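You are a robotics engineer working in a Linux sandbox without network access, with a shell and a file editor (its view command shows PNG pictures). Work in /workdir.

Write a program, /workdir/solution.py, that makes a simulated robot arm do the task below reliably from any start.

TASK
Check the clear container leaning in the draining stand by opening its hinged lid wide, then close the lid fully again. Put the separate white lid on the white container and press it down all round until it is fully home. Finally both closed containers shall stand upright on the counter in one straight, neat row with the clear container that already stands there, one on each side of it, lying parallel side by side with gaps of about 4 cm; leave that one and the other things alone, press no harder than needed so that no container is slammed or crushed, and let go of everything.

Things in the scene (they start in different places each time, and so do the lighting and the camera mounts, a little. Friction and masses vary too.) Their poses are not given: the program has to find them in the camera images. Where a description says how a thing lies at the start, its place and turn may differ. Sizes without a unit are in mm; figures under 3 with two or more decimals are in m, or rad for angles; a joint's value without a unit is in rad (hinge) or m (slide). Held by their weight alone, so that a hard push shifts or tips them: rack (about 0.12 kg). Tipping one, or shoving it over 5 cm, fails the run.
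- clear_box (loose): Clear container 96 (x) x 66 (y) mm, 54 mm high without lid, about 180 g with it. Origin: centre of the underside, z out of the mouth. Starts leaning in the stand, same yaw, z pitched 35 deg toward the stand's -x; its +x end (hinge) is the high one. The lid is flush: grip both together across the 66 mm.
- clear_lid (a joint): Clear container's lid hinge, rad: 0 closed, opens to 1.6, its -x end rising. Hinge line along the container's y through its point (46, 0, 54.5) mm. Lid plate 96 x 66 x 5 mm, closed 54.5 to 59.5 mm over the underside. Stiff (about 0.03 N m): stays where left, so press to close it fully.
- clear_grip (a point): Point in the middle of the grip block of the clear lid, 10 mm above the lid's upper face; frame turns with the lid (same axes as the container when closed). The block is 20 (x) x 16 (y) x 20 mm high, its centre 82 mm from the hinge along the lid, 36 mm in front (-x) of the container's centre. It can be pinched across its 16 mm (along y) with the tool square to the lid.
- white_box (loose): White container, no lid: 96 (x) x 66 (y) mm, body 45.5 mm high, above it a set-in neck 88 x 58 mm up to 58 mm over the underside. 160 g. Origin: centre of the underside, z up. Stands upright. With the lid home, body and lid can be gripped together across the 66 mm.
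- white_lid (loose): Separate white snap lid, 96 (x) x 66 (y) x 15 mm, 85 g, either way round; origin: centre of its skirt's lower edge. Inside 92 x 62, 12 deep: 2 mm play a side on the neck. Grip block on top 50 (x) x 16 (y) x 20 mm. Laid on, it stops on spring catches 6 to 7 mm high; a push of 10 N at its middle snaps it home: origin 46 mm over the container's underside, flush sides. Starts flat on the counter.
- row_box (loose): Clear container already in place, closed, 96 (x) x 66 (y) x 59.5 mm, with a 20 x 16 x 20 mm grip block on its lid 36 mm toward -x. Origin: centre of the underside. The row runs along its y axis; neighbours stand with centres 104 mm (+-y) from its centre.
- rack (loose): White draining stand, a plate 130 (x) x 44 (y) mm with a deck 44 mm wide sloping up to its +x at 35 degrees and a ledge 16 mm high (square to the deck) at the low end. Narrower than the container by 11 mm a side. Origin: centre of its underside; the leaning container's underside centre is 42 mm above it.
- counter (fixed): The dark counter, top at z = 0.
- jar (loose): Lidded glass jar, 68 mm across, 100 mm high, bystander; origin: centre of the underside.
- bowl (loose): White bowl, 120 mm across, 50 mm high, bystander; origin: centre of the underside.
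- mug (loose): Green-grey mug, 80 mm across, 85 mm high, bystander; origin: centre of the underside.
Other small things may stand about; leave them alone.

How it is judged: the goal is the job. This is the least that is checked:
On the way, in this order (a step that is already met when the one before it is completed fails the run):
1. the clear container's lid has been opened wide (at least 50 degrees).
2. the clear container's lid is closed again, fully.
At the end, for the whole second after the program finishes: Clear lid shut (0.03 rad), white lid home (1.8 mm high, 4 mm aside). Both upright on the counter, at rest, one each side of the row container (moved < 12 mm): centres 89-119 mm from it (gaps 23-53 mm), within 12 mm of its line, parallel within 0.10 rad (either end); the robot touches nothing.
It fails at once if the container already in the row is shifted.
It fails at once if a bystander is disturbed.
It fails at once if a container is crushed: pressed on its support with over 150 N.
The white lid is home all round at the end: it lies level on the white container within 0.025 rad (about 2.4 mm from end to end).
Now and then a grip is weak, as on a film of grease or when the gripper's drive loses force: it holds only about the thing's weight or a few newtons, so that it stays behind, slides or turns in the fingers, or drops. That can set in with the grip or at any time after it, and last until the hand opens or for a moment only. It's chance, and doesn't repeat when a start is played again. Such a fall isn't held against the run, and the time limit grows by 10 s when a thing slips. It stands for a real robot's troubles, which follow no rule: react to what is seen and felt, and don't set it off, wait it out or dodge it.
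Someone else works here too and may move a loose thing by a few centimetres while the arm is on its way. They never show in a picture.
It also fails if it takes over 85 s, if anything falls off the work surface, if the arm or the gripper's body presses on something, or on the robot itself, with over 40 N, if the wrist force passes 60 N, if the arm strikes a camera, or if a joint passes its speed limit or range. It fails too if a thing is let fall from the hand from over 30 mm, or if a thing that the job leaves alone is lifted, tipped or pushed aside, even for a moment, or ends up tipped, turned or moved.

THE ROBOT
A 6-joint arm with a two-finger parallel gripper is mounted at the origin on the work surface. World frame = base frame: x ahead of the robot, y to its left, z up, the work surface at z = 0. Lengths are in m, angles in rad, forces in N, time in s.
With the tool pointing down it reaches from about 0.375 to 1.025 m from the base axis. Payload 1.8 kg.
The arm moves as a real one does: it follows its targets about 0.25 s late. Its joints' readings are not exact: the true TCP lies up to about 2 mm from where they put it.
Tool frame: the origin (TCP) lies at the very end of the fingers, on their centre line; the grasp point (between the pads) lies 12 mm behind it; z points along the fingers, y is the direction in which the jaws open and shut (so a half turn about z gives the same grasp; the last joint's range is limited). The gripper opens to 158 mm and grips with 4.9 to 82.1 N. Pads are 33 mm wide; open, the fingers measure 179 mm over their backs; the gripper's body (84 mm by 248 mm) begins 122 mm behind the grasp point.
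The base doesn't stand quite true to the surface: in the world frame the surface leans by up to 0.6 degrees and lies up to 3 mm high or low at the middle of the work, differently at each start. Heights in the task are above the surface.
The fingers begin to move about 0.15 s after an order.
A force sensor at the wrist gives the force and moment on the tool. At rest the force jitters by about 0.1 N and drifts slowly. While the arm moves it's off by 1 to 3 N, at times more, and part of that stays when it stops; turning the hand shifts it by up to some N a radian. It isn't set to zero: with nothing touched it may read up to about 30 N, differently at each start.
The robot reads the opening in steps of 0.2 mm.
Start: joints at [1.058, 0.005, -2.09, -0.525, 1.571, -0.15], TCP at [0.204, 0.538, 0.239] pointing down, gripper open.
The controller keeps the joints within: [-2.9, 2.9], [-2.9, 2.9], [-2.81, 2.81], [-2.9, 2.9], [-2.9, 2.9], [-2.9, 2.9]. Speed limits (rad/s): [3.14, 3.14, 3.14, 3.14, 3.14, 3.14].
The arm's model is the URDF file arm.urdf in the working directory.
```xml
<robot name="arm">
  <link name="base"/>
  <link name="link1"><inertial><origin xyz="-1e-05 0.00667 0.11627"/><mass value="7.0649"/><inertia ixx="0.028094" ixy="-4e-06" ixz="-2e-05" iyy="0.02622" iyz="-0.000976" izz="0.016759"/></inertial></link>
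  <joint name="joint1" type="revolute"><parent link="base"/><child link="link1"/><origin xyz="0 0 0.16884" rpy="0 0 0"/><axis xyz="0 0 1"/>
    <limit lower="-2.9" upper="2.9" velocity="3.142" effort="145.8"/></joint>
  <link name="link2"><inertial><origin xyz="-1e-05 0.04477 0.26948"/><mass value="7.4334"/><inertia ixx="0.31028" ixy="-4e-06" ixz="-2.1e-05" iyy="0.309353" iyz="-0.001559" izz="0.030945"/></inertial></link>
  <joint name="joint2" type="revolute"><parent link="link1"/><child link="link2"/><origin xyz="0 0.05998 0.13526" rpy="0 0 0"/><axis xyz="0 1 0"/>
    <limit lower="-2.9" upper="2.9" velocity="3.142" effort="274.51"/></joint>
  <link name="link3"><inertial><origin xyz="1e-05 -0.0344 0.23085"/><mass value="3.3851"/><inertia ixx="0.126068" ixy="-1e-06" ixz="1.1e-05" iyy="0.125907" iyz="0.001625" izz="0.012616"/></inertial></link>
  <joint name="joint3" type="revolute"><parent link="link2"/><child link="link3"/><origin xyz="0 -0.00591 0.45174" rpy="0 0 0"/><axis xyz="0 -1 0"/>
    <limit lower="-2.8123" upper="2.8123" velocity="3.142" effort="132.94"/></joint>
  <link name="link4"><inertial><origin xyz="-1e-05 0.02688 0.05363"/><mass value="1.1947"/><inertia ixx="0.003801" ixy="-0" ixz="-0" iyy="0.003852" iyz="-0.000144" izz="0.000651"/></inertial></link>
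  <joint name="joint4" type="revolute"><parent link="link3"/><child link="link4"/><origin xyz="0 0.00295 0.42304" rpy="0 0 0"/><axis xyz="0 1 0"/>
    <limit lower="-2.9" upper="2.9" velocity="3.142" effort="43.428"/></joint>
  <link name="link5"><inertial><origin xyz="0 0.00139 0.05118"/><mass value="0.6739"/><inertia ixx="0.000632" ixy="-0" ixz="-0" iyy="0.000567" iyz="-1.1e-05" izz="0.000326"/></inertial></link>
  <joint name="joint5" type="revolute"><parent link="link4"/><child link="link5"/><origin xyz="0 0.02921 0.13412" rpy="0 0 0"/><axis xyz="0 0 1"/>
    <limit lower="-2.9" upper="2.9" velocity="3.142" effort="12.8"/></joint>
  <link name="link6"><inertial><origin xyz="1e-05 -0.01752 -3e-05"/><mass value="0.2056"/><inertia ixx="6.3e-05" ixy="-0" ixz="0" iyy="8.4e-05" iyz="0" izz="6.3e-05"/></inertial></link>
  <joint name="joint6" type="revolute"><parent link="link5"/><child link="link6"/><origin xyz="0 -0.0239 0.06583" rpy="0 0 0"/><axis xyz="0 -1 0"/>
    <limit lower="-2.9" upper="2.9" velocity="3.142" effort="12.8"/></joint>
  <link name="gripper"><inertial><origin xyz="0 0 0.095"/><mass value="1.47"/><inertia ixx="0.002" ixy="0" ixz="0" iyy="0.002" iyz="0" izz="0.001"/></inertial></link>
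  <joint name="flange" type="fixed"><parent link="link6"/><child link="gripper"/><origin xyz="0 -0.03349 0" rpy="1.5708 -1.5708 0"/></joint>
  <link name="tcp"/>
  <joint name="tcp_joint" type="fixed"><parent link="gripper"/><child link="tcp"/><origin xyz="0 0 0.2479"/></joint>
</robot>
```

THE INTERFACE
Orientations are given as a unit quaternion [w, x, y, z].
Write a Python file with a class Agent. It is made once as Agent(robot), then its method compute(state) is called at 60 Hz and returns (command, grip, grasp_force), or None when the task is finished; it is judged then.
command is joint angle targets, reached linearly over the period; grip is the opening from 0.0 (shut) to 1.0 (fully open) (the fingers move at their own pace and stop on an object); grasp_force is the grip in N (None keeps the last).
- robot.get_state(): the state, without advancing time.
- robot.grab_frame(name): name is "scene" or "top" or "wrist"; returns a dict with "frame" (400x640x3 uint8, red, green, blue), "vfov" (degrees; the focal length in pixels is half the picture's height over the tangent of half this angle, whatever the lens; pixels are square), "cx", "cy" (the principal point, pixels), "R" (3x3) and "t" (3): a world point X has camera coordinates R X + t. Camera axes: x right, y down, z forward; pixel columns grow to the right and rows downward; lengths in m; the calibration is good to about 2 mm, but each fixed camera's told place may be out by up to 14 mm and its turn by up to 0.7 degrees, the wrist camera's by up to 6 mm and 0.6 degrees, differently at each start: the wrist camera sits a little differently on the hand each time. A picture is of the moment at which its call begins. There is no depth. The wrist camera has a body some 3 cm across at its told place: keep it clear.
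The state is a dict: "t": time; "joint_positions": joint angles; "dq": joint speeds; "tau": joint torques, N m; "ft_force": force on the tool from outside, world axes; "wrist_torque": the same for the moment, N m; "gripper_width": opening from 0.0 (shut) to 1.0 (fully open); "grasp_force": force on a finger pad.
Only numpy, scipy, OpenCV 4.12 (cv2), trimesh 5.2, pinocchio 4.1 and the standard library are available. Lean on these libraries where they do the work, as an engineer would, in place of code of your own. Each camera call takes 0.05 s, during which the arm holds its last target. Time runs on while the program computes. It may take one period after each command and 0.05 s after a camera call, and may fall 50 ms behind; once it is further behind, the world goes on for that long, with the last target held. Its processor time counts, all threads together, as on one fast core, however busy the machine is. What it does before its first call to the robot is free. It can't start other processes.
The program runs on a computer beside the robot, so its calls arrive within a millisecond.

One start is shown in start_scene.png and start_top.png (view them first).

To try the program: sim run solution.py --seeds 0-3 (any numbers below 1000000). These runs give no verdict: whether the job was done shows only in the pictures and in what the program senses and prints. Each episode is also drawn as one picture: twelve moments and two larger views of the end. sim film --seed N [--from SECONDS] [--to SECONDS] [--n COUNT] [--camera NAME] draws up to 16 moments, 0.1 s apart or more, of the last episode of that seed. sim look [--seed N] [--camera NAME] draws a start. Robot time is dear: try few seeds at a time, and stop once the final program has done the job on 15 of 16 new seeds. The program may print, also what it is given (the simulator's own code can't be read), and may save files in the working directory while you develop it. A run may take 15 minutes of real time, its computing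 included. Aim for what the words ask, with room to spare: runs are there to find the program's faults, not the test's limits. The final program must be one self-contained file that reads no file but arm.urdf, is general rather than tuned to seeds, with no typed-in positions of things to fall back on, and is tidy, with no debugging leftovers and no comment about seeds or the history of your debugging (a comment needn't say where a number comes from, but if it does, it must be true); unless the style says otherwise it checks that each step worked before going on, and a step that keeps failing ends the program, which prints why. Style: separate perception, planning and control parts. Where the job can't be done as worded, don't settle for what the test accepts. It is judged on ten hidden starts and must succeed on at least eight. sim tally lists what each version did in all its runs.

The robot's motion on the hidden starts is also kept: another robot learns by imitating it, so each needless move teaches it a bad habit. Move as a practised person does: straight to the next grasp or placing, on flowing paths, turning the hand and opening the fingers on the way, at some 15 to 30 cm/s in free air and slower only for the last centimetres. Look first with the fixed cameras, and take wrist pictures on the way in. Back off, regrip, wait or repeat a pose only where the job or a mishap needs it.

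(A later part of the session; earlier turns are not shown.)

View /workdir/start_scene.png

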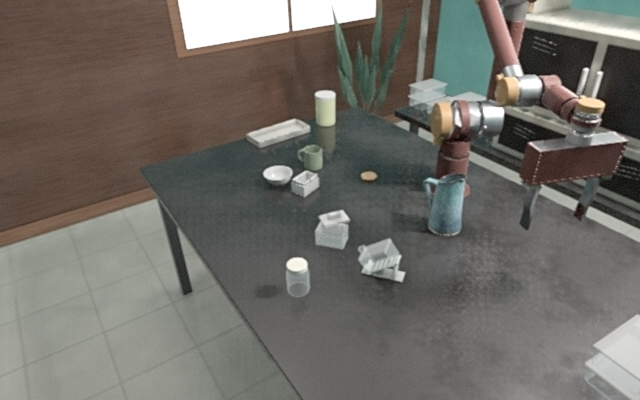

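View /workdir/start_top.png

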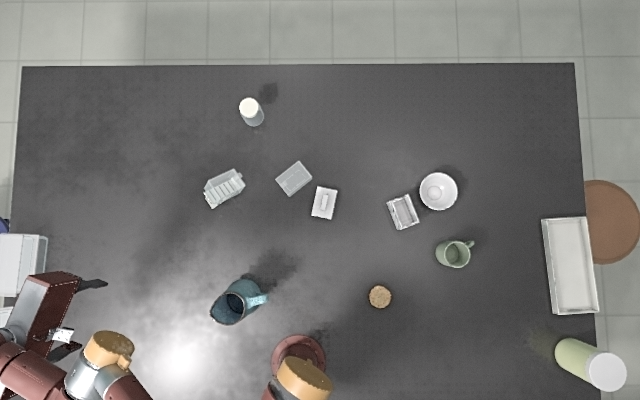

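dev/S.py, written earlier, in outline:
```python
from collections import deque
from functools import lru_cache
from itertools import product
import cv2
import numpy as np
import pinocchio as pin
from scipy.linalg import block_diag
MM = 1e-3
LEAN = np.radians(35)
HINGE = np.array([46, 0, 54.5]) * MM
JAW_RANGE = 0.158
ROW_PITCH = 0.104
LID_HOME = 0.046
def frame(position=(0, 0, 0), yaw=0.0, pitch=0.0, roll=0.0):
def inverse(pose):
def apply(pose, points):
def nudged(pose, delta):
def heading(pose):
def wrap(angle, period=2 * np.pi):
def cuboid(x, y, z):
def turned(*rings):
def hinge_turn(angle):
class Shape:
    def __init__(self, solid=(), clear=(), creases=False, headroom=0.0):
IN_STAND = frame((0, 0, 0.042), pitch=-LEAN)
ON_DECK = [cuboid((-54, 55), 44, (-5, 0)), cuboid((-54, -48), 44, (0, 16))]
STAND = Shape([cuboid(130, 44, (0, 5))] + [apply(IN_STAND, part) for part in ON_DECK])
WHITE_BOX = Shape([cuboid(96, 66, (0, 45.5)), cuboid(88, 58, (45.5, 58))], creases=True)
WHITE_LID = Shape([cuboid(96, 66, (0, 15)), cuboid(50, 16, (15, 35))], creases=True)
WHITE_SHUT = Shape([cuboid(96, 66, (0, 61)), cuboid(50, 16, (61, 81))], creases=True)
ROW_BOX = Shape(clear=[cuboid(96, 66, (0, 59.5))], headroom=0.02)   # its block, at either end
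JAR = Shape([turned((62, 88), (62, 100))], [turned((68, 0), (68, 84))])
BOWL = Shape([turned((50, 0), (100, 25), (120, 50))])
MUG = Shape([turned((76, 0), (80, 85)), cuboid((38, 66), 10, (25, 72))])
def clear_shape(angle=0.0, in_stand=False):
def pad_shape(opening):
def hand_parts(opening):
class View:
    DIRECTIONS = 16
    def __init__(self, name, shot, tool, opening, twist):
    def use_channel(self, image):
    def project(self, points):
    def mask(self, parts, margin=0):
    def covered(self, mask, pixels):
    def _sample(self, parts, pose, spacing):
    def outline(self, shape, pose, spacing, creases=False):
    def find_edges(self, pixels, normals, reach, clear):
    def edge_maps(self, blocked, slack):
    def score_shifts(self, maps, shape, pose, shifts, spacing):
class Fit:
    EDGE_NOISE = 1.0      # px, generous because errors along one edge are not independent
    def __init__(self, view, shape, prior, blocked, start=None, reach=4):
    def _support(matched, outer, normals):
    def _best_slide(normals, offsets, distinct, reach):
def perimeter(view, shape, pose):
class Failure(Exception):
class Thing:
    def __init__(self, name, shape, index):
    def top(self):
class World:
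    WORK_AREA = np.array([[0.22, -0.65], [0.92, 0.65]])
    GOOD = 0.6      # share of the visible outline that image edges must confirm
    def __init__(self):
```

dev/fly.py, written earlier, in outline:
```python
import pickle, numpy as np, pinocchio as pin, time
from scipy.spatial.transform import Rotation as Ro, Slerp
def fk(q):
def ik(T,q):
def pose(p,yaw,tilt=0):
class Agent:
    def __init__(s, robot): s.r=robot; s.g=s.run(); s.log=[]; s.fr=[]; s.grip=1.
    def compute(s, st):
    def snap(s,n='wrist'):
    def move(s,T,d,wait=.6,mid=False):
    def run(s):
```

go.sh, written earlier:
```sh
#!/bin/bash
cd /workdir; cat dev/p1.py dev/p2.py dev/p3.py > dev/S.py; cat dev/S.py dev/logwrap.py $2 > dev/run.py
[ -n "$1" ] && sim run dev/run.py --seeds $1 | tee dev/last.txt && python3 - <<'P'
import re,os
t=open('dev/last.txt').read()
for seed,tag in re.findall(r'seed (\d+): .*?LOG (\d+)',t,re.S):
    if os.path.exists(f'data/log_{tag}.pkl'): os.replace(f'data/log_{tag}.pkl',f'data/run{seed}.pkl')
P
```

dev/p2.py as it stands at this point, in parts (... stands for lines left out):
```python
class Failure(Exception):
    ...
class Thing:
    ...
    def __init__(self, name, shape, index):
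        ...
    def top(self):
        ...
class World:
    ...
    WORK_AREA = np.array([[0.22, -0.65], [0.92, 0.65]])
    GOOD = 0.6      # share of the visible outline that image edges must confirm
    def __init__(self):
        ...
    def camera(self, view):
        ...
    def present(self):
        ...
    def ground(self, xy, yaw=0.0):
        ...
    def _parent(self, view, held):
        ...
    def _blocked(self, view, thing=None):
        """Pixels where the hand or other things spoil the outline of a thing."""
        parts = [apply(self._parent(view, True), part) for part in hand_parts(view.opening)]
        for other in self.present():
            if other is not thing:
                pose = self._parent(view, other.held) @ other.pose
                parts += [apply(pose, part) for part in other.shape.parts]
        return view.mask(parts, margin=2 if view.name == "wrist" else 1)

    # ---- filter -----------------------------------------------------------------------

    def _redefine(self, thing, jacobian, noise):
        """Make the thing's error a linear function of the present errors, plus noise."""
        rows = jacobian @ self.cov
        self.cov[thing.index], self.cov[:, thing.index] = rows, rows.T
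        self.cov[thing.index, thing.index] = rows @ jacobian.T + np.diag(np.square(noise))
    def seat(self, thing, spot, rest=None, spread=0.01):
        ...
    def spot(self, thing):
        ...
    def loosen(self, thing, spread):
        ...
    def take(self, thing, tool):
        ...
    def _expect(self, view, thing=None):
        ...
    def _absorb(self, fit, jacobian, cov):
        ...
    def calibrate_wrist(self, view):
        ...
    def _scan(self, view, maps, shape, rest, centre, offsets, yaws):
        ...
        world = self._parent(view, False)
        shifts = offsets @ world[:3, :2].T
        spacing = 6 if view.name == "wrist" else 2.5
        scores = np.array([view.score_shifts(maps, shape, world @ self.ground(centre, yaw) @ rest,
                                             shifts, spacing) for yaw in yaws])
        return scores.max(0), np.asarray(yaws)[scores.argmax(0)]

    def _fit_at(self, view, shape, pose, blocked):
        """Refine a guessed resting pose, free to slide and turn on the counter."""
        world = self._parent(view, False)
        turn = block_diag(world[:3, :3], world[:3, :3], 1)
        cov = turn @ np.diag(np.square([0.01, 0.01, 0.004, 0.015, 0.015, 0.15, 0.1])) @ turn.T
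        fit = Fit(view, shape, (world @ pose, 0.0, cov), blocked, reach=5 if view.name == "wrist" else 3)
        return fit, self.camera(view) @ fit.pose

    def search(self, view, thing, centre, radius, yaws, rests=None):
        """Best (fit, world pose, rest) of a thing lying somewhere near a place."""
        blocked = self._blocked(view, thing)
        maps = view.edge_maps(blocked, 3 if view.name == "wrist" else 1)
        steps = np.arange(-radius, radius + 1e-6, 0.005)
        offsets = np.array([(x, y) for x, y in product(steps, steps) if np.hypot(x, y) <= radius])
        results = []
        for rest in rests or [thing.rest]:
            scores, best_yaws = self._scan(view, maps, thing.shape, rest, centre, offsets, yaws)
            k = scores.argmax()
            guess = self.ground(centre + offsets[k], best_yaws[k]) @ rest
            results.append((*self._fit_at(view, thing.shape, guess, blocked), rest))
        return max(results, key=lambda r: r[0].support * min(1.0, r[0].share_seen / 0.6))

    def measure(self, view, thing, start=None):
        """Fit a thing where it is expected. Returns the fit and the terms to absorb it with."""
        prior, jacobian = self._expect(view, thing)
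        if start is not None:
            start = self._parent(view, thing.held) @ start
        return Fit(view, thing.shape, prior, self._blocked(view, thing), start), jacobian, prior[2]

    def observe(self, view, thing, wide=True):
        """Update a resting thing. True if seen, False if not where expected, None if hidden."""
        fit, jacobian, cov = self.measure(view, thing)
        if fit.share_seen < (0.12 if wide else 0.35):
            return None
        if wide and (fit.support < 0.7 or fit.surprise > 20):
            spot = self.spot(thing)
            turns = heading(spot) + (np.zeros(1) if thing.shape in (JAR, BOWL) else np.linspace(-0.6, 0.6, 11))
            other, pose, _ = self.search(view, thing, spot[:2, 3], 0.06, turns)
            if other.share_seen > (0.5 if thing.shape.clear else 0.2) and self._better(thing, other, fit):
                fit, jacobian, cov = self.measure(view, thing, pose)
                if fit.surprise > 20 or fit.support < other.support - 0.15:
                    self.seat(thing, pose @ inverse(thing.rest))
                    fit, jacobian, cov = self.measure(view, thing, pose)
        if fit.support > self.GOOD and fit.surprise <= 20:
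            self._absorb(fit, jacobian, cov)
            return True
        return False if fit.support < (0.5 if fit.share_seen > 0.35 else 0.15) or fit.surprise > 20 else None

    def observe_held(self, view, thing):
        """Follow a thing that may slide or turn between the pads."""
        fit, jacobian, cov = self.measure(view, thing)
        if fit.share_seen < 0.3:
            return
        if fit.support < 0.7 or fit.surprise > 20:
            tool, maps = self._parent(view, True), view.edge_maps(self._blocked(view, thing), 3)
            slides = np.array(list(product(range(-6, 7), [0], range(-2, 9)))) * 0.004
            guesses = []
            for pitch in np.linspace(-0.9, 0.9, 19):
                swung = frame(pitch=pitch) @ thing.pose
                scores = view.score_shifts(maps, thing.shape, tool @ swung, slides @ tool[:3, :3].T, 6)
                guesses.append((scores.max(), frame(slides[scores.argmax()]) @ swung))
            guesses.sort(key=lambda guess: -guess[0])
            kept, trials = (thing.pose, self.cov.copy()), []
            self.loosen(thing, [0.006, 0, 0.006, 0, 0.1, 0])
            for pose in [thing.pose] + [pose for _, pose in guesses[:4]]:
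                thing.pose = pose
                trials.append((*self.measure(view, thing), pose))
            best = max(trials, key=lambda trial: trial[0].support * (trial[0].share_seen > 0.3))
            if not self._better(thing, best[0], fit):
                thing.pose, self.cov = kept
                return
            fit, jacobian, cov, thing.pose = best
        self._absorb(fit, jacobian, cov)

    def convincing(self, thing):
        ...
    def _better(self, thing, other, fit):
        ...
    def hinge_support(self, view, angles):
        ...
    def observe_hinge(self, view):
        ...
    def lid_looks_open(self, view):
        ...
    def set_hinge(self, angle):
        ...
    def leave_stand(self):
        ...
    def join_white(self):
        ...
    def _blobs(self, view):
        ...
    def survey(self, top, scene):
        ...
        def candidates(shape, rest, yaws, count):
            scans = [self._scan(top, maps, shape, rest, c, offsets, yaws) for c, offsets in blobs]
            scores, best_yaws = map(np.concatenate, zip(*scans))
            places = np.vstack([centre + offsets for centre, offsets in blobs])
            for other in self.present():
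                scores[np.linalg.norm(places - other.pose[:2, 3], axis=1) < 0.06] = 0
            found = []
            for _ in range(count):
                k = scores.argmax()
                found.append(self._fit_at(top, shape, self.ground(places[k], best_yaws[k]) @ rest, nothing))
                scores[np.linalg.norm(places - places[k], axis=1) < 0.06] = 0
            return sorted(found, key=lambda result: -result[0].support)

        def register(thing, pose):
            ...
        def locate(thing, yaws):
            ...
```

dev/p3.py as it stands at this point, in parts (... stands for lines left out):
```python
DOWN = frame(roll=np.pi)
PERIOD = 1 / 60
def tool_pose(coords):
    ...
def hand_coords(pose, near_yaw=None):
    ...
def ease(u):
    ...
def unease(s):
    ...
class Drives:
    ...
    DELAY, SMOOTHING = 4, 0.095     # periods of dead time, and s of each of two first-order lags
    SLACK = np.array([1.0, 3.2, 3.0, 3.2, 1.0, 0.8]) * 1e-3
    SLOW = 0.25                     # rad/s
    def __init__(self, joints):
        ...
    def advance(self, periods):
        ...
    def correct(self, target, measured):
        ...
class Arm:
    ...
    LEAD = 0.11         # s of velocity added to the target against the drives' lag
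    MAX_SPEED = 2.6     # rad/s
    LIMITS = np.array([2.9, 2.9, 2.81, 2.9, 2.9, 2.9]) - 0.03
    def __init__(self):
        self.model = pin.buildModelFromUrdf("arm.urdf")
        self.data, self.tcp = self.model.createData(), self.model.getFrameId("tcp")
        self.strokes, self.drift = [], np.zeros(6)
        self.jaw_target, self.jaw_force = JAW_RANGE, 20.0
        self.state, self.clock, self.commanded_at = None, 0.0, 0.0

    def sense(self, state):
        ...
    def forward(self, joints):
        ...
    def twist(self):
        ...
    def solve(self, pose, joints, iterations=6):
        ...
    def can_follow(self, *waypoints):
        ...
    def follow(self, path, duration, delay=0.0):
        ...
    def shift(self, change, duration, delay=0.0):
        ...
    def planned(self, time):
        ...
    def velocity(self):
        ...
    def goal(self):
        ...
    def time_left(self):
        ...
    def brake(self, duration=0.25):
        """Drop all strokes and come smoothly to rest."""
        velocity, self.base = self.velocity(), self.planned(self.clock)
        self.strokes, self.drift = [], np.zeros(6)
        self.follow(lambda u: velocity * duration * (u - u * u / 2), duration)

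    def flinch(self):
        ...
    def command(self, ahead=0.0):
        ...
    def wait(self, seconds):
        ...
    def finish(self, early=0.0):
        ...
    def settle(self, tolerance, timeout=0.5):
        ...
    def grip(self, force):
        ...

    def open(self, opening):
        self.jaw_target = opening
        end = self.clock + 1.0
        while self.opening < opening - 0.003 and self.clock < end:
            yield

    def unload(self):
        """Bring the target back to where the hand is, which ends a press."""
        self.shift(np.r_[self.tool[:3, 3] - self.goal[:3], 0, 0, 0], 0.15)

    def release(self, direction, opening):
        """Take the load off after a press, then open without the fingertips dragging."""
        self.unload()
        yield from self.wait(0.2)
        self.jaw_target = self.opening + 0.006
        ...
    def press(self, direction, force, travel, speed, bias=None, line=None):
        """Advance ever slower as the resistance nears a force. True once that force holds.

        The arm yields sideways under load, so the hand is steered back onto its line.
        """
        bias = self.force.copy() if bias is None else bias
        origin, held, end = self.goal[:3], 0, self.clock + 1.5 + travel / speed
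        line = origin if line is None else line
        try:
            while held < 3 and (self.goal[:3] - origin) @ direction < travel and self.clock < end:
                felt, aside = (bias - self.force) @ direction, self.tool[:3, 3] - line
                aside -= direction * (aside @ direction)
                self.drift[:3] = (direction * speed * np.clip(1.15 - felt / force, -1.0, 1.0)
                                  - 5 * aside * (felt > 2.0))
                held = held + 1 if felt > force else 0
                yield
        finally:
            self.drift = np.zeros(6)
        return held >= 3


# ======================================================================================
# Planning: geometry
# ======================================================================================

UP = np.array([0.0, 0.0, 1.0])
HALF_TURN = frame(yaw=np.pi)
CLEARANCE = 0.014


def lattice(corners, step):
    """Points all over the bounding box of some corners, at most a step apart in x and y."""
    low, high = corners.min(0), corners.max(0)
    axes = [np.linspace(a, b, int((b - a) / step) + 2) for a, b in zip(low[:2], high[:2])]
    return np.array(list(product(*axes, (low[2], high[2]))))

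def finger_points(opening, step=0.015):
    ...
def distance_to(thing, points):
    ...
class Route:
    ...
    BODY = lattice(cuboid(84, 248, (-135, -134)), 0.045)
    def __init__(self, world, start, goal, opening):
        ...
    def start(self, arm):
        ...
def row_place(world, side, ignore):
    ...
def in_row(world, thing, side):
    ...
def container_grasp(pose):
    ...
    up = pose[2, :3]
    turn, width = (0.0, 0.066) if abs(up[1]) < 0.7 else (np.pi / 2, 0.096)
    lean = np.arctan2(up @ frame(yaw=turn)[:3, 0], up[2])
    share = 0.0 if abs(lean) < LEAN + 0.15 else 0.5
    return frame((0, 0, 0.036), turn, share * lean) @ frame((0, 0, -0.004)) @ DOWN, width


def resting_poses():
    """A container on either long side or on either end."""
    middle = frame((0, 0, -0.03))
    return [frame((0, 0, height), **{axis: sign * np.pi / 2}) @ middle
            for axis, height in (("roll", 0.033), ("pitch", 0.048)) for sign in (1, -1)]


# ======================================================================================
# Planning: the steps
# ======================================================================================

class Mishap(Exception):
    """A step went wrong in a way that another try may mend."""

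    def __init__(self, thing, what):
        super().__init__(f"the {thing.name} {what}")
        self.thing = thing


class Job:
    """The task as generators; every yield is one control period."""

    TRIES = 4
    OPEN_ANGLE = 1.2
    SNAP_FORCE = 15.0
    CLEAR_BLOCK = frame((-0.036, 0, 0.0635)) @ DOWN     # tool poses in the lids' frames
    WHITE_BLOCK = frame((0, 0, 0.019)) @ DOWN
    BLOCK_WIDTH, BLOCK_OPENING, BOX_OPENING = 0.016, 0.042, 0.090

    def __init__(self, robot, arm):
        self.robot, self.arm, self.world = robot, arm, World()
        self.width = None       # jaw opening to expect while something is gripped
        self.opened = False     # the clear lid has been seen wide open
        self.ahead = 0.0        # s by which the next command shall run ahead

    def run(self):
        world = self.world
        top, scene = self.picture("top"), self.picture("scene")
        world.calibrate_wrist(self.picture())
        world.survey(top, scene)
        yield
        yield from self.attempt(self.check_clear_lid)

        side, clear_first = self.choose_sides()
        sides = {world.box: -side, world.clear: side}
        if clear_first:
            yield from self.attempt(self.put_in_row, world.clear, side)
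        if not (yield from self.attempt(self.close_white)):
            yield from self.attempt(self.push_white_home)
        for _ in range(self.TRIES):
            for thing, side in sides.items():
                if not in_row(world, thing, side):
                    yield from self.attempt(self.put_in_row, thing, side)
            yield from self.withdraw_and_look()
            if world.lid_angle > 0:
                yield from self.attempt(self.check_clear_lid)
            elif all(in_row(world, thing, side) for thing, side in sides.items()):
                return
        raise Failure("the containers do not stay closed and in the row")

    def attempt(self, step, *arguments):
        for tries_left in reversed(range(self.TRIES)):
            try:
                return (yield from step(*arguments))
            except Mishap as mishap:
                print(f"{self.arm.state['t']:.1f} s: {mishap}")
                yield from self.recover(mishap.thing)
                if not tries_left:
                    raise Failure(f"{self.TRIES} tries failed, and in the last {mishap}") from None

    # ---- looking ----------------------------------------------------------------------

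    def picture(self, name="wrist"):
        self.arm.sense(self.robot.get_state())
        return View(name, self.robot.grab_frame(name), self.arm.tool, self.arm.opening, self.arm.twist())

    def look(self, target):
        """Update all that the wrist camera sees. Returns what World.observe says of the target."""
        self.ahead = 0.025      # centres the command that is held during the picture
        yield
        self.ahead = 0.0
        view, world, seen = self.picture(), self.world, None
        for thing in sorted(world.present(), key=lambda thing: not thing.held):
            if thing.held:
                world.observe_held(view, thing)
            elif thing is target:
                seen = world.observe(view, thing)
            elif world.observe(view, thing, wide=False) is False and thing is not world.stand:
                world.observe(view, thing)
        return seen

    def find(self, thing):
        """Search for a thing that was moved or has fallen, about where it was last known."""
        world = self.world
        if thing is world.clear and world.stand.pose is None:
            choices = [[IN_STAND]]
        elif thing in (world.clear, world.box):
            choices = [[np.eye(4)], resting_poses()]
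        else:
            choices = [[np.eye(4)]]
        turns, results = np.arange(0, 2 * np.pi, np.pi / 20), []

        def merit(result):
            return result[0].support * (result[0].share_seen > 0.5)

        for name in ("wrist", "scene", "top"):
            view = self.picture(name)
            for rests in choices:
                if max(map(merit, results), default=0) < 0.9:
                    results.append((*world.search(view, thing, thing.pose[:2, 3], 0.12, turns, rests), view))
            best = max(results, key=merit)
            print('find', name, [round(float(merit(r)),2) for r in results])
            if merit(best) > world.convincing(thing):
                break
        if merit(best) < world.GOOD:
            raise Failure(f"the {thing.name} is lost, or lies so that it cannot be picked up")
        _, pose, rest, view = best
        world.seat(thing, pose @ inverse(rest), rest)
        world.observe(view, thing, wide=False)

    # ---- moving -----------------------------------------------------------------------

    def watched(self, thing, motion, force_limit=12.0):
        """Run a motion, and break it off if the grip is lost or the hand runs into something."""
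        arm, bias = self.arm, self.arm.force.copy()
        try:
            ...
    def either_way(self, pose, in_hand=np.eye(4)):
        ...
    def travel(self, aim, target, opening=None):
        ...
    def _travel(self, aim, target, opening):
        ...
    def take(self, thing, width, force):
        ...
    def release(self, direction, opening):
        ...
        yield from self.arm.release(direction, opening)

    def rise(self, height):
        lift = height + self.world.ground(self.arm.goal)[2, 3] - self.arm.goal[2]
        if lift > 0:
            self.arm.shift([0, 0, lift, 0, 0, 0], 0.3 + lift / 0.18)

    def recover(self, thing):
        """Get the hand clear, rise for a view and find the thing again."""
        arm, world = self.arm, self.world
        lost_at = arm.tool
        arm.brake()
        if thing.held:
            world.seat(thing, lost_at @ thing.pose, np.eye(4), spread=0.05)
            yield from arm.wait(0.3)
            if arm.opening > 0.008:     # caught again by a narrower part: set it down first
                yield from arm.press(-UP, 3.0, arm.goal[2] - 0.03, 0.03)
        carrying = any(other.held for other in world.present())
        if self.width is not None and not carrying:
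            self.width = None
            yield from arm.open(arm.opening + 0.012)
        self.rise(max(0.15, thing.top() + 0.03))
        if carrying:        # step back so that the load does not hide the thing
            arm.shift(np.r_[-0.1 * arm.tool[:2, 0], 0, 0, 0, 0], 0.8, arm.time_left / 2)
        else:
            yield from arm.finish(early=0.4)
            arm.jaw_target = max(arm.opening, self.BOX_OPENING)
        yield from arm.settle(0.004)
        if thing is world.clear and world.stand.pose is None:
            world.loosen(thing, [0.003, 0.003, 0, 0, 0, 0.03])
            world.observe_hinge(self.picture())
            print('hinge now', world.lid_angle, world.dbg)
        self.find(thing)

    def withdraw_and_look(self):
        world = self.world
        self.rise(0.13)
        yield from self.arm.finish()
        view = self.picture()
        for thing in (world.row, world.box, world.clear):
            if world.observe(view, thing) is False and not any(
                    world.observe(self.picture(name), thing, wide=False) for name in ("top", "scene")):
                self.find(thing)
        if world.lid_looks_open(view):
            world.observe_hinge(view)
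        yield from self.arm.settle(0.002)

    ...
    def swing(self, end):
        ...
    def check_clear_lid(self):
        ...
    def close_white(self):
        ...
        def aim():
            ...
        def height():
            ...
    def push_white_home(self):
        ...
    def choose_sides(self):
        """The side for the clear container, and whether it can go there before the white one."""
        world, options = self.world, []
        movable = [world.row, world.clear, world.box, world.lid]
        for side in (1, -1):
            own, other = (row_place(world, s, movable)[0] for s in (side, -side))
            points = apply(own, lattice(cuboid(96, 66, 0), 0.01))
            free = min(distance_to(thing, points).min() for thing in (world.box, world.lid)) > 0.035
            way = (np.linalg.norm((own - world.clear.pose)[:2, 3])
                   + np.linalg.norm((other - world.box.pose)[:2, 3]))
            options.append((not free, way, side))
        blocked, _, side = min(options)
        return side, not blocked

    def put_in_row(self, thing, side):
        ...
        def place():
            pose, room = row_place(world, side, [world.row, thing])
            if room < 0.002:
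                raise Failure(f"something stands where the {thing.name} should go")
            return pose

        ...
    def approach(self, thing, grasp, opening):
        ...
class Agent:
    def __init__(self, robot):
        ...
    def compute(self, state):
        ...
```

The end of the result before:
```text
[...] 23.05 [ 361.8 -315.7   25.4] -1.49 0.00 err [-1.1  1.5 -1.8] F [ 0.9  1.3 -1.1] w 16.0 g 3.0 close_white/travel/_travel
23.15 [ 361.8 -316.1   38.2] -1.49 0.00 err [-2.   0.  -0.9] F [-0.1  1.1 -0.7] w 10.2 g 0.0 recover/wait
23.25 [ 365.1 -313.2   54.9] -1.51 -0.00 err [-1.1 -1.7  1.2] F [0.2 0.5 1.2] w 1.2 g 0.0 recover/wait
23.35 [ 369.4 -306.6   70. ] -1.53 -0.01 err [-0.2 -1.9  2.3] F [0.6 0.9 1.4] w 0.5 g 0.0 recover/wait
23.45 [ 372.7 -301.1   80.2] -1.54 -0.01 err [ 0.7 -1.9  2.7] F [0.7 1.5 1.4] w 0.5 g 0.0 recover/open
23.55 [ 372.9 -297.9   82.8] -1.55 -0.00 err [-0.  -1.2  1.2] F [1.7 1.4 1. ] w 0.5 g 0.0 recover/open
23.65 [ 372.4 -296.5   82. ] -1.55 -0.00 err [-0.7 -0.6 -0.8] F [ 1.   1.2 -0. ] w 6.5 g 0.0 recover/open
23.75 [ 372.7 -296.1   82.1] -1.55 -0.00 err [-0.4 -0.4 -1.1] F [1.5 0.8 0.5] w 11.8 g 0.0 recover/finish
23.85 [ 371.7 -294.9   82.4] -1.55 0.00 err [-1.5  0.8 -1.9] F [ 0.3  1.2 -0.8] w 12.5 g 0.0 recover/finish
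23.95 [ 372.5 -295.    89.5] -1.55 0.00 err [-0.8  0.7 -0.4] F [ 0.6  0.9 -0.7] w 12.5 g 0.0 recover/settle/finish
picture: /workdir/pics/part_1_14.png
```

```bash
cd /workdir; cat > dev/t8.py <<'E'
import sys,pickle; sys.path.insert(0,'dev')
import S; from S import *
from fly import fk
np.set_printoptions(precision=3,suppress=True)
JUG=Shape([turned((112,0),(112,20),(88,190))]); out=[]
for i in range(60):
    d=pickle.load(open(f'data/s{i}.pkl','rb')); tool=fk(d['state']['joint_positions'])
    w=World(); top,sc=(View(n,d[n],tool,.158,np.zeros(6)) for n in ('top','scene')); w.survey(top,sc)
    c=top.colour.astype(int); m=(c[...,2]-c[...,0]>22); m[:250]=0; m[:,:180]=0; m[:,300:]=0
    if m.sum()<100: continue
    v,u=np.nonzero(m); C=w.camera(top); r=np.c_[(np.c_[u,v]-top.centre)/top.focal,np.ones(len(u))]@C[:3,:3].T; P=C[:3,3]+r*((.12-C[2,3])/r[:,2:])
    out.append([i,*P.mean(0)[:2]]+[np.linalg.norm(P[:,:2]-t.pose[:2,3],axis=1).min() for t in (w.clear,w.box,w.lid)])
out=np.array(out); print(len(out),out.min(0),out.max(0)); print(out[np.argsort(out[:,3:].min(1))[:8]])
E
python3 dev/t8.py; python3 - <<'E'
import pickle,cv2
d=pickle.load(open('data/s0.pkl','rb'))
import sys; sys.path.insert(0,'dev'); from S import *
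im=[]
for n in ('scene','top'):
    v=View(n,d[n],np.eye(4),0,np.zeros(6)); I=cv2.resize(v.colour[...,::-1],None,fx=3,fy=3)
    for p in v.project(apply(inverse(v.told),turned((115,0),(90,200))+[.225,.185,0])): cv2.circle(I,tuple((p*3).astype(int)),2,(0,0,255),-1)
    im.append(I[400:800,1100:1500] if n=='scene' else I[750:1150,520:920])
cv2.imwrite('pics/m.png',np.hstack(im))
E
```

View /workdir/pics/m.png

```text
48 [0.    0.2   0.114 0.195 0.202 0.202] [59.     0.237  0.172  0.391  0.557  0.535]
[[36.     0.218  0.16   0.195  0.382  0.275]
 [49.     0.207  0.172  0.199  0.453  0.31 ]
 [55.     0.221  0.158  0.275  0.312  0.202]
 [58.     0.235  0.131  0.267  0.202  0.401]
 [18.     0.226  0.163  0.235  0.214  0.407]
 [50.     0.214  0.127  0.24   0.225  0.505]
 [ 0.     0.222  0.168  0.226  0.313  0.427]
 [23.     0.221  0.147  0.285  0.459  0.227]]
```

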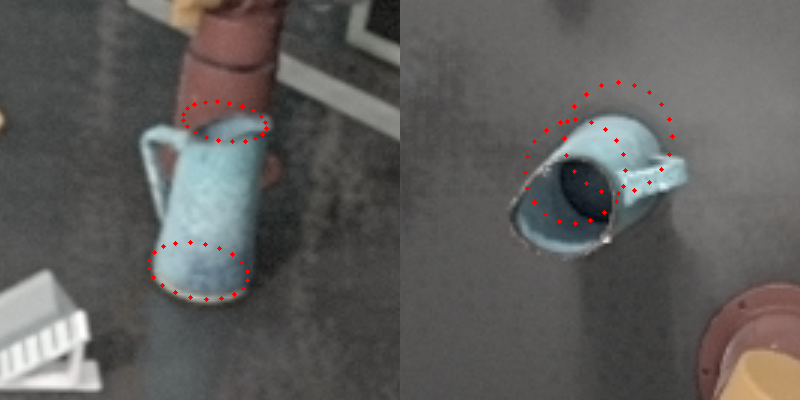

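```bash
cd /workdir; python3 - <<'E'
s=open('dev/p2.py').read()
s=s.replace('''        for other in self.present():
            if other is not thing:
''','''        for other in self.present():
            if other is not thing and not (thing is self.lid and other is self.box and self._on_box()):
''')
s=s.replace('''    # ---- filter ---''','''    def _on_box(self):
        return not self.lid.held and self.lid.rest[2, 3] > 0.02

    # ---- filter ---''')
s=s.replace('''    def _fit_at(self, view, shape, pose, blocked):
        """Refine a guessed resting pose, free to slide and turn on the counter."""''','''    def _fit_at(self, view, shape, pose, blocked, askew=False):
        """Refine a guessed resting pose, free to slide and turn, and if askew also to tilt."""''')
s=s.replace('''        cov = turn @ np.diag(np.square([0.01, 0.01, 0.004, 0.015, 0.015, 0.15, 0.1])) @ turn.T
''','''        rise, tilt = (0.01, 0.15) if askew else (0.004, 0.015)
        cov = turn @ np.diag(np.square([0.01, 0.01, rise, tilt, tilt, 0.15, 0.1])) @ turn.T
''').replace("(world @ pose, 0.0, cov)",'(world @ pose, self.optics[2] * (view.name == "wrist"), cov)')
a=s.index("    def search(self"); b=s.index("    def measure(self")
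s=s[:a]+'''    def search(self, view, thing, radius, yaws, rest=None, askew=False):
        """Best fit and world pose of a thing that rests somewhere near its last known place."""
        centre = self.spot(thing)[:2, 3]
        kept = thing.rest
        thing.rest = rest = kept if rest is None else rest
        blocked = self._blocked(view, thing)
        thing.rest = kept
        maps = view.edge_maps(blocked, 3 if view.name == "wrist" else 1)
        steps = np.arange(-radius, radius + 1e-6, 0.005)
        offsets = np.array([(x, y) for x, y in product(steps, steps) if np.hypot(x, y) <= radius])
        scores, best_yaws = self._scan(view, maps, thing.shape, rest, centre, offsets, yaws)
        pose = self.ground(centre + offsets[scores.argmax()], best_yaws[scores.argmax()]) @ rest
        for _ in range(3 if askew else 1):
            fit, pose = self._fit_at(view, thing.shape, pose, blocked, askew)
        return fit, pose

    def relocate(self, view, thing, pose, rest):
        """Accept a place found by searching; rest is None if the thing lies askew."""
        if rest is None:
            spot = self.ground(pose[:2, 3], heading(pose))
            self.seat(thing, spot, inverse(spot) @ pose)
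            self.loosen(thing, [0, 0, 0.005, 0.06, 0.06, 0])
        else:
            self.seat(thing, pose @ inverse(rest), rest)
        self.observe(view, thing, wide=False)

'''+s[b:]
s=s.replace("other, pose, _ = self.search(view, thing, spot[:2, 3], 0.06, turns)","other, pose = self.search(view, thing, 0.06, turns)")
s=s.replace('''            spot = self.spot(thing)
            turns = heading(spot) + (np.zeros(1) if thing.shape in (JAR, BOWL) else np.linspace(-0.6, 0.6, 11))
''','''            turns = [0.0] if thing.shape in (JAR, BOWL) else np.linspace(-0.6, 0.6, 11)
            turns = heading(self.spot(thing)) + np.array(turns)
''')
s=s.replace('''    def observe_held(''','''    def possible_rests(self, thing):
        """How a thing may have come to lie, likeliest first: (rest, whether it may be askew)."""
        if thing is self.clear and self.stand.pose is None:
            return [(IN_STAND, False)]
        rests = [(np.eye(4), False)]
        if thing is self.clear and np.linalg.norm((thing.pose - self.stand.pose)[:2, 3]) < 0.15:
            rests = [(IN_STAND, False)] + rests + [(IN_STAND, True)]
        if thing is self.lid:
            rests += [(frame((0, 0, 0.055)), True)]
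            rests += [(frame((0, 0, 0.025), **{axis: 0.6}), True) for axis in ("pitch", "roll")]
        if thing in (self.clear, self.box):
            rests += [(frame((0, 0, height), **{axis: sign * np.pi / 2}) @ frame((0, 0, -0.03)), False)
                      for axis, height in (("roll", 0.033), ("pitch", 0.048)) for sign in (1, -1)]
            rests += [(frame((0, 0, 0.018), **{axis: sign * 0.4}), True)
                      for axis in ("pitch", "roll") for sign in (1, -1)]
        return rests

    def observe_held(''')
open('dev/p2.py','w').write(s)

s=open('dev/p3.py').read()
a=s.index("def resting_poses"); b=s.index("# =====",a); s=s[:a]+s[b:]
a=s.index("    def find(self"); b=s.index("    # ---- moving")
s=s[:a]+'''    def find(self, thing):
        """Search for a thing that was moved or has fallen, about where it was last known."""
        world, turns = self.world, np.arange(0, 2 * np.pi, np.pi / 18)
        best, found = world.GOOD, None
        for name in ("wrist", "scene", "top"):
            view = self.picture(name)
            for rest, askew in world.possible_rests(thing):
                if best < 0.85 and (name == "wrist" or not askew):
                    fit, pose = world.search(view, thing, 0.11, turns, rest, askew)
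                    merit = fit.support * (fit.share_seen > 0.45) - 0.07 * askew - 0.1 * (name != "wrist")
                    print('find', name, askew, round(float(merit), 2), round(fit.share_seen, 2), pose[:3, 3] * 1e3, pose[2, :3] * 100)
                    if merit > best:
                        best, found = merit, (view, thing, pose, None if askew else rest)
            if best > 0.7:
                break
        if found is None:
            raise Failure(f"the {thing.name} is lost, or lies so that it cannot be picked up")
        world.relocate(*found)

'''+s[b:]
s=s.replace('''    def unload(self):
        """Bring the target back to where the hand is, which ends a press."""
        self.shift(np.r_[self.tool[:3, 3] - self.goal[:3], 0, 0, 0], 0.15)
''','''    def unload(self):
        """End a press: take the target back to the hand, and beyond by the arm's springiness."""
        self.shift(np.r_[self.tool[:3, 3] - self.goal[:3] + self.load * 0.00022, 0, 0, 0], 0.15)
''').replace('''            self.drift = np.zeros(6)
        return held''','''            self.drift, self.load = np.zeros(6), self.force - bias
        return held''').replace("        self.strokes, self.drift = [], np.zeros(6)\n        self.jaw_target","        self.strokes, self.drift, self.load = [], np.zeros(6), np.zeros(3)\n        self.jaw_target")
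a=s.index("    def recover(self"); b=s.index("    def withdraw_and_look")
s=s[:a]+'''    def recover(self, thing):
        """Get the hand clear, rise for a view and find the thing again."""
        arm, world = self.arm, self.world
        arm.brake()
        if thing.held:
            world.seat(thing, arm.tool @ thing.pose, np.eye(4), spread=0.05)
            end = arm.clock + 0.4
            while arm.opening > 0.008 and arm.clock < end:
                yield
            if arm.opening > 0.008:     # caught again by a narrower part: set it down first
                yield from arm.press(-UP, 3.0, arm.goal[2] - 0.02, 0.03)
        if any(other.held for other in world.present()):
            self.rise(0.14)
            arm.shift(np.r_[-0.09 * arm.tool[:2, 0], 0, 0, 0, 0], 0.8, arm.time_left / 2)    # load out of view
        else:
            if self.width is not None and arm.opening > 0.008:
                yield from arm.open(arm.opening + 0.012)
            self.width = None
            self.rise(max(0.13, thing.top() + 0.03))
            yield from arm.finish(early=0.4)
            arm.jaw_target = max(arm.opening, self.BOX_OPENING + 0.02)
        yield from arm.settle(0.004)
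        if thing is world.clear and world.stand.pose is None:
            world.loosen(thing, [0.003, 0.003, 0, 0, 0, 0.03])
            world.observe_hinge(self.picture())
            print('hinge now', world.lid_angle, world.dbg)
        self.find(thing)

'''+s[b:]
s=s.replace("    TRIES = 4","    TRIES = 5")
s=s.replace('''            own, other = (row_place(world, s, movable)[0] for s in (side, -side))''','''            (own, room), (other, _) = (row_place(world, s, movable) for s in (side, -side))''').replace("options.append((not free, way, side))","options.append((not free or room < LEAST_ROOM, way, side))").replace("if room < 0.002:","if room < LEAST_ROOM:").replace("CLEARANCE = 0.014\n","CLEARANCE = 0.014\nLEAST_ROOM = 0.002\n")
open('dev/p3.py','w').write(s)
E
cat > dev/inj_tmpl.py <<'E'

_A2=Agent
class Agent(_A2):
    PLAN=__PLAN__   # thing -> (seconds after grip, seconds open)
    def compute(s,st):
        r=super().compute(st)
        if r is None: return r
        if not hasattr(s,'since'): s.since={}
        held=[t.name for t in s.job.world.things if t.held]
        if s.job.width and not held and 'swing' in _L['ticks'][-1][4]: held=['hinge']
        for n in held:
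            s.since.setdefault(n,st['t'])
        for n,t0 in s.since.items():
            if n in s.PLAN and 0<st['t']-t0-s.PLAN[n][0]<s.PLAN[n][1]:
                return r[0],((.066 if 'container' in n else .016)+.004*(1 if n!='hinge' else 3))/.158,r[2]
        return r
E
inj(){ sed "s/__PLAN__/$2/" dev/inj_tmpl.py > dev/inj.py; dev/go.sh $1 dev/inj.py | grep -v -E "LOG|drawn|hinge \[|ajar"; }
inj 16 "{'hinge':(.7,.2),'clear container':(.2,.2),'white lid':(.1,.2),'white container':(.1,.2)}"; inj 17 "{'clear container':(1.2,.2),'white lid':(1.,.2),'white container':(.8,.2)}"
```

```text
seed 16: ran (41.1 s, 0.65 s of it while the program computed)
  peaks (forces smoothed over 0.04 s; joint_speed as a share of its limit): {'wrist_N': 18.98, 'joint_speed': 0.49}; upsets: ['white_box was moved 20 mm at 22.5 s']
  printed:
    5.3 s: the clear container slipped out of the fingers
    hinge now 0.24000000000000005 [(0.24, 0.87, 1), (0.27, 0.84, 1), (0.3, 0.68, 3), (0.33, 0.64, 6), (0.36, 0.44, 2)]
    find wrist False 0.95 1.89 [614.3 316.   43.7] [57.8  0.1 81.6]
    14.3 s: the clear container slipped out of the fingers
    find wrist False 0.96 0.47 [614.2 318.4  43.5] [57.2 -0.  82. ]
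    down [  -0.3 -105.1    0.2]
    24.2 s: the white lid slipped out of the fingers
    find wrist False 0.92 0.82 [ 469.8 -114.2    3.8] [  1.5   0.  100. ]
    touch True [-0.   0.1] [-1.   1.3 51.2]
    home True [-0.8  0.6 45.5]
    32.4 s: the white container slipped out of the fingers
    find wrist False 1.0 0.99 [ 412.  -312.5    5.9] [ -0.4   0.8 100. ]
    down [ -0.8 102.5   0.2]
1 run
seed 17: ran (42.83 s, 0.57 s of it while the program computed)
  peaks (forces smoothed over 0.04 s; joint_speed as a share of its limit): {'wrist_N': 20.18, 'joint_speed': 0.46}
  printed:
    12.1 s: the clear container slipped out of the fingers
    find wrist False 0.97 0.87 [602.3 155.8   0.7] [ -0.7  -2.4 100. ]
    down [  -1.5 -104.7   -0.4]
    23.1 s: the white lid slipped out of the fingers
    find wrist False 1.0 0.79 [ 412.6 -141.4    1.8] [  0.3   0.1 100. ]
    25.7 s: the white lid slipped out of the fingers
    find wrist False 0.96 1.01 [ 411.2 -141.     4.5] [ -1.5  -0.2 100. ]
    touch True [0.  0.1] [-0.5 -1.5 51.1]
    home True [-0.4 -0.9 45.6]
    34.6 s: the white container slipped out of the fingers
    find wrist False 1.0 1.01 [526.7 -51.8   3. ] [  1.1  -1.  100. ]
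    down [ -1.5 105.6   0. ]
1 run
```

```bash
cd /workdir; sed -i 's/fit.support \* (fit.share_seen > 0.45)/fit.support * (fit.share_seen > 0.35)/' dev/p3.py
cat > dev/inj.sh <<'E'
sed "s/__PLAN__/$2/" dev/inj_tmpl.py > dev/inj.py; dev/go.sh $1 dev/inj.py | grep -v -E "LOG|drawn|hinge \[|ajar"
E
bash dev/inj.sh 18,19 "{'hinge':(1.6,.2),'clear container':(.5,.2),'white lid':(1.45,.2),'white container':(.5,.2)}"; bash dev/inj.sh 20,21 "{'hinge':(2.6,.2),'clear container':(.85,.2),'white lid':(1.8,.2),'white container':(1.2,.2)}"
```

```text
seed 18: ran (28.47 s, 0.8 s of it while the program computed)
  peaks (forces smoothed over 0.04 s; joint_speed as a share of its limit): {'wrist_N': 5.09, 'joint_speed': 0.52}; upsets: ['white_box was moved 35 mm at 25.8 s']
  printed:
    5.5 s: the clear container slipped out of the fingers
    hinge now 1.0 [(0.94, 0.73, 13), (0.97, 0.8, 18), (1.0, 0.82, 13), (1.03, 0.77, 12), (1.06, 0.59, 5)]
    find wrist False 0.82 1.26 [412.8 362.7  44.7] [57.7 -0.5 81.6]
    13.9 s: the clear container slipped out of the fingers
    find wrist False 0.95 0.54 [419.  360.4  44.9] [57.4 -0.7 81.9]
    down [   0.3 -105.6    0.7]
    26.6 s: the white lid slipped out of the fingers
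    find wrist False 0.58 0.67 [420.6 -60.2   3.9] [  0.9  -0.4 100. ]
    find wrist True 0.88 1.0 [417.5 -57.8  32.2] [61.9 -0.3 78.5]
    Stopped: a place is out of the arm's reach.
seed 19: stopped at 26.48 s: the force at the wrist passed 60 N (26.48 s, 0.94 s of it while the program computed)
  peaks (forces smoothed over 0.04 s; joint_speed as a share of its limit): {'wrist_N': 60.43, 'joint_speed': 0.41}
  printed:
    6.1 s: the clear container slipped out of the fingers
    hinge now 1.1300000000000001 [(1.04, 0.57, 4), (1.07, 0.49, 3), (1.1, 0.85, 2), (1.13, 0.88, 1), (1.16, 0.85, 3)]
    find wrist False 0.91 1.37 [581.  303.6  42.5] [57.3 -0.9 82. ]
    14.0 s: the clear container slipped out of the fingers
    find wrist False 0.95 0.59 [582.5 310.5  43.2] [57.7 -0.7 81.7]
    down [  1.3 103.9  -0.7]
    24.5 s: the white lid slipped out of the fingers
    find wrist False 0.0 0.0 [441.1 -17.8  -0.1] [  0.5  -0.4 100. ]
    find wrist True 0.54 1.0 [447.5   1.2  45.4] [-3.4 -1.  99.9]
    find wrist True 0.65 1.0 [441.8  -8.5  18.9] [-13.2 -12.9  98.3]
    find wrist True 0.58 1.0 [441.9   1.9  31.5] [-10.8  58.6  80.3]
    find scene False -0.1 0.0 [449.8   0.2   2. ] [  0.7  -0.3 100. ]
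    find top False -0.1 0.23 [369.6  64.7   0.3] [ -0.2  -0.5 100. ]
    26.3 s: the white lid or something near it was in the way
2 run
seed 20: stopped at 35.23 s: the force at the wrist passed 60 N (35.23 s, 0.89 s of it while the program computed)
  peaks (forces smoothed over 0.04 s; joint_speed as a share of its limit): {'wrist_N': 60.51, 'joint_speed': 0.76}; upsets: ['white_box was moved 26 mm at 30.4 s']
  printed:
    7.3 s: the clear container slipped out of the fingers
    hinge now 0.5 [(0.44, 0.81, 2), (0.47, 0.85, 1), (0.5, 0.86, 1), (0.53, 0.86, 2), (0.56, 0.86, 2)]
    find wrist False 0.92 1.98 [543.9 231.7  40.9] [57.4  0.9 81.9]
    14.8 s: the clear container slipped out of the fingers
    find wrist False 0.77 0.47 [602.1  66.5  40.5] [57.6  0.8 81.8]
    find wrist False 0.49 0.45 [598.6  87.   -1.6] [ -0.5  -0.  100. ]
    find wrist True 0.76 0.44 [605.   66.8  40. ] [58.1  5.  81.2]
    find wrist False 0.86 0.52 [628.6 101.3  27.7] [  0.5 100.   -0.2]
    17.2 s: the clear container or something near it was in the way
    find wrist False 0.99 0.95 [596.8  92.7   0.3] [ -0.6  -0.8 100. ]
    21.2 s: the clear container slipped out of the fingers
    find wrist False 0.47 0.75 [610.9  71.5  34.6] [57.6 -0.8 81.7]
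    find wrist False 0.97 0.86 [596.3  93.8  -0.8] [  0.9  -0.1 100. ]
    down [   0.3 -105.6    0.8]
    32.0 s: the white lid slipped out of the fingers
    find wrist False 0.93 0.48 [ 398.7 -302.1    1.8] [  0.2  -1.3 100. ]
    33.5 s: the white lid or something near it was in the way
    find wrist False 0.91 0.54 [ 399.4 -300.5    1.6] [ -0.1  -0.8 100. ]
    35.1 s: the white lid or something near it was in the way
seed 21: ran (47.08 s, 1.13 s of it while the program computed)
  peaks (forces smoothed over 0.04 s; joint_speed as a share of its limit): {'wrist_N': 41.14, 'joint_speed': 0.51}
  printed:
    7.2 s: the clear container slipped out of the fingers
    hinge now 0.1 [(0.04, 0.54, 6), (0.07, 0.6, 11), (0.1, 0.64, 9), (0.13, 0.57, 4), (0.16, 0.52, 4)]
    find wrist False 0.7 2.17 [556.3 252.4  46. ] [58.7  1.9 81. ]
    find scene False 0.51 1.37 [557.3 251.1  40.3] [57.1  1.1 82.1]
    find top False 0.28 1.16 [546.7 254.1  41.3] [57.   0.1 82.2]
    14.9 s: the clear container slipped out of the fingers
    find wrist False 0.33 0.66 [582.2 101.5  39.6] [57.4  2.3 81.9]
    find wrist False 0.98 0.75 [575.8  93.5   0.5] [ -0.4   0.3 100. ]
    down [  1.  103.2   0.2]
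    25.1 s: the white lid slipped out of the fingers
    find wrist False 0.98 0.5 [ 518.6 -370.6    1.9] [ -1.1   0.1 100. ]
    26.6 s: the white lid or something near it was in the way
    find wrist False 0.91 0.49 [ 542.8 -369.9    1.8] [ -1.   -0.2 100. ]
    28.2 s: the white lid or something near it was in the way
    find wrist False 0.0 0.25 [ 547.9 -382.1    1.9] [ -1.8  -0.2 100. ]
    find wrist True 0.91 1.0 [ 547.3 -377.5   49.7] [-3.3  0.3 99.9]
    touch True [-0.5 -3.8] [ 0.6 -0.8 56.8]
    32.2 s: the white container has the lid on its rim
    find wrist False 1.0 1.0 [ 546.8 -379.2    6.5] [-3.7 -1.2 99.9]
    touch True [-0.3  0. ] [ 1.1 -1.2 51.4]
    home True [-0.3  0.2 45.9]
    39.7 s: the white container slipped out of the fingers
    find wrist False 0.99 0.99 [ 610.4 -131.6    4.3] [  0.3  -0.  100. ]
    down [   1.3 -104.8    0. ]
2 run
```

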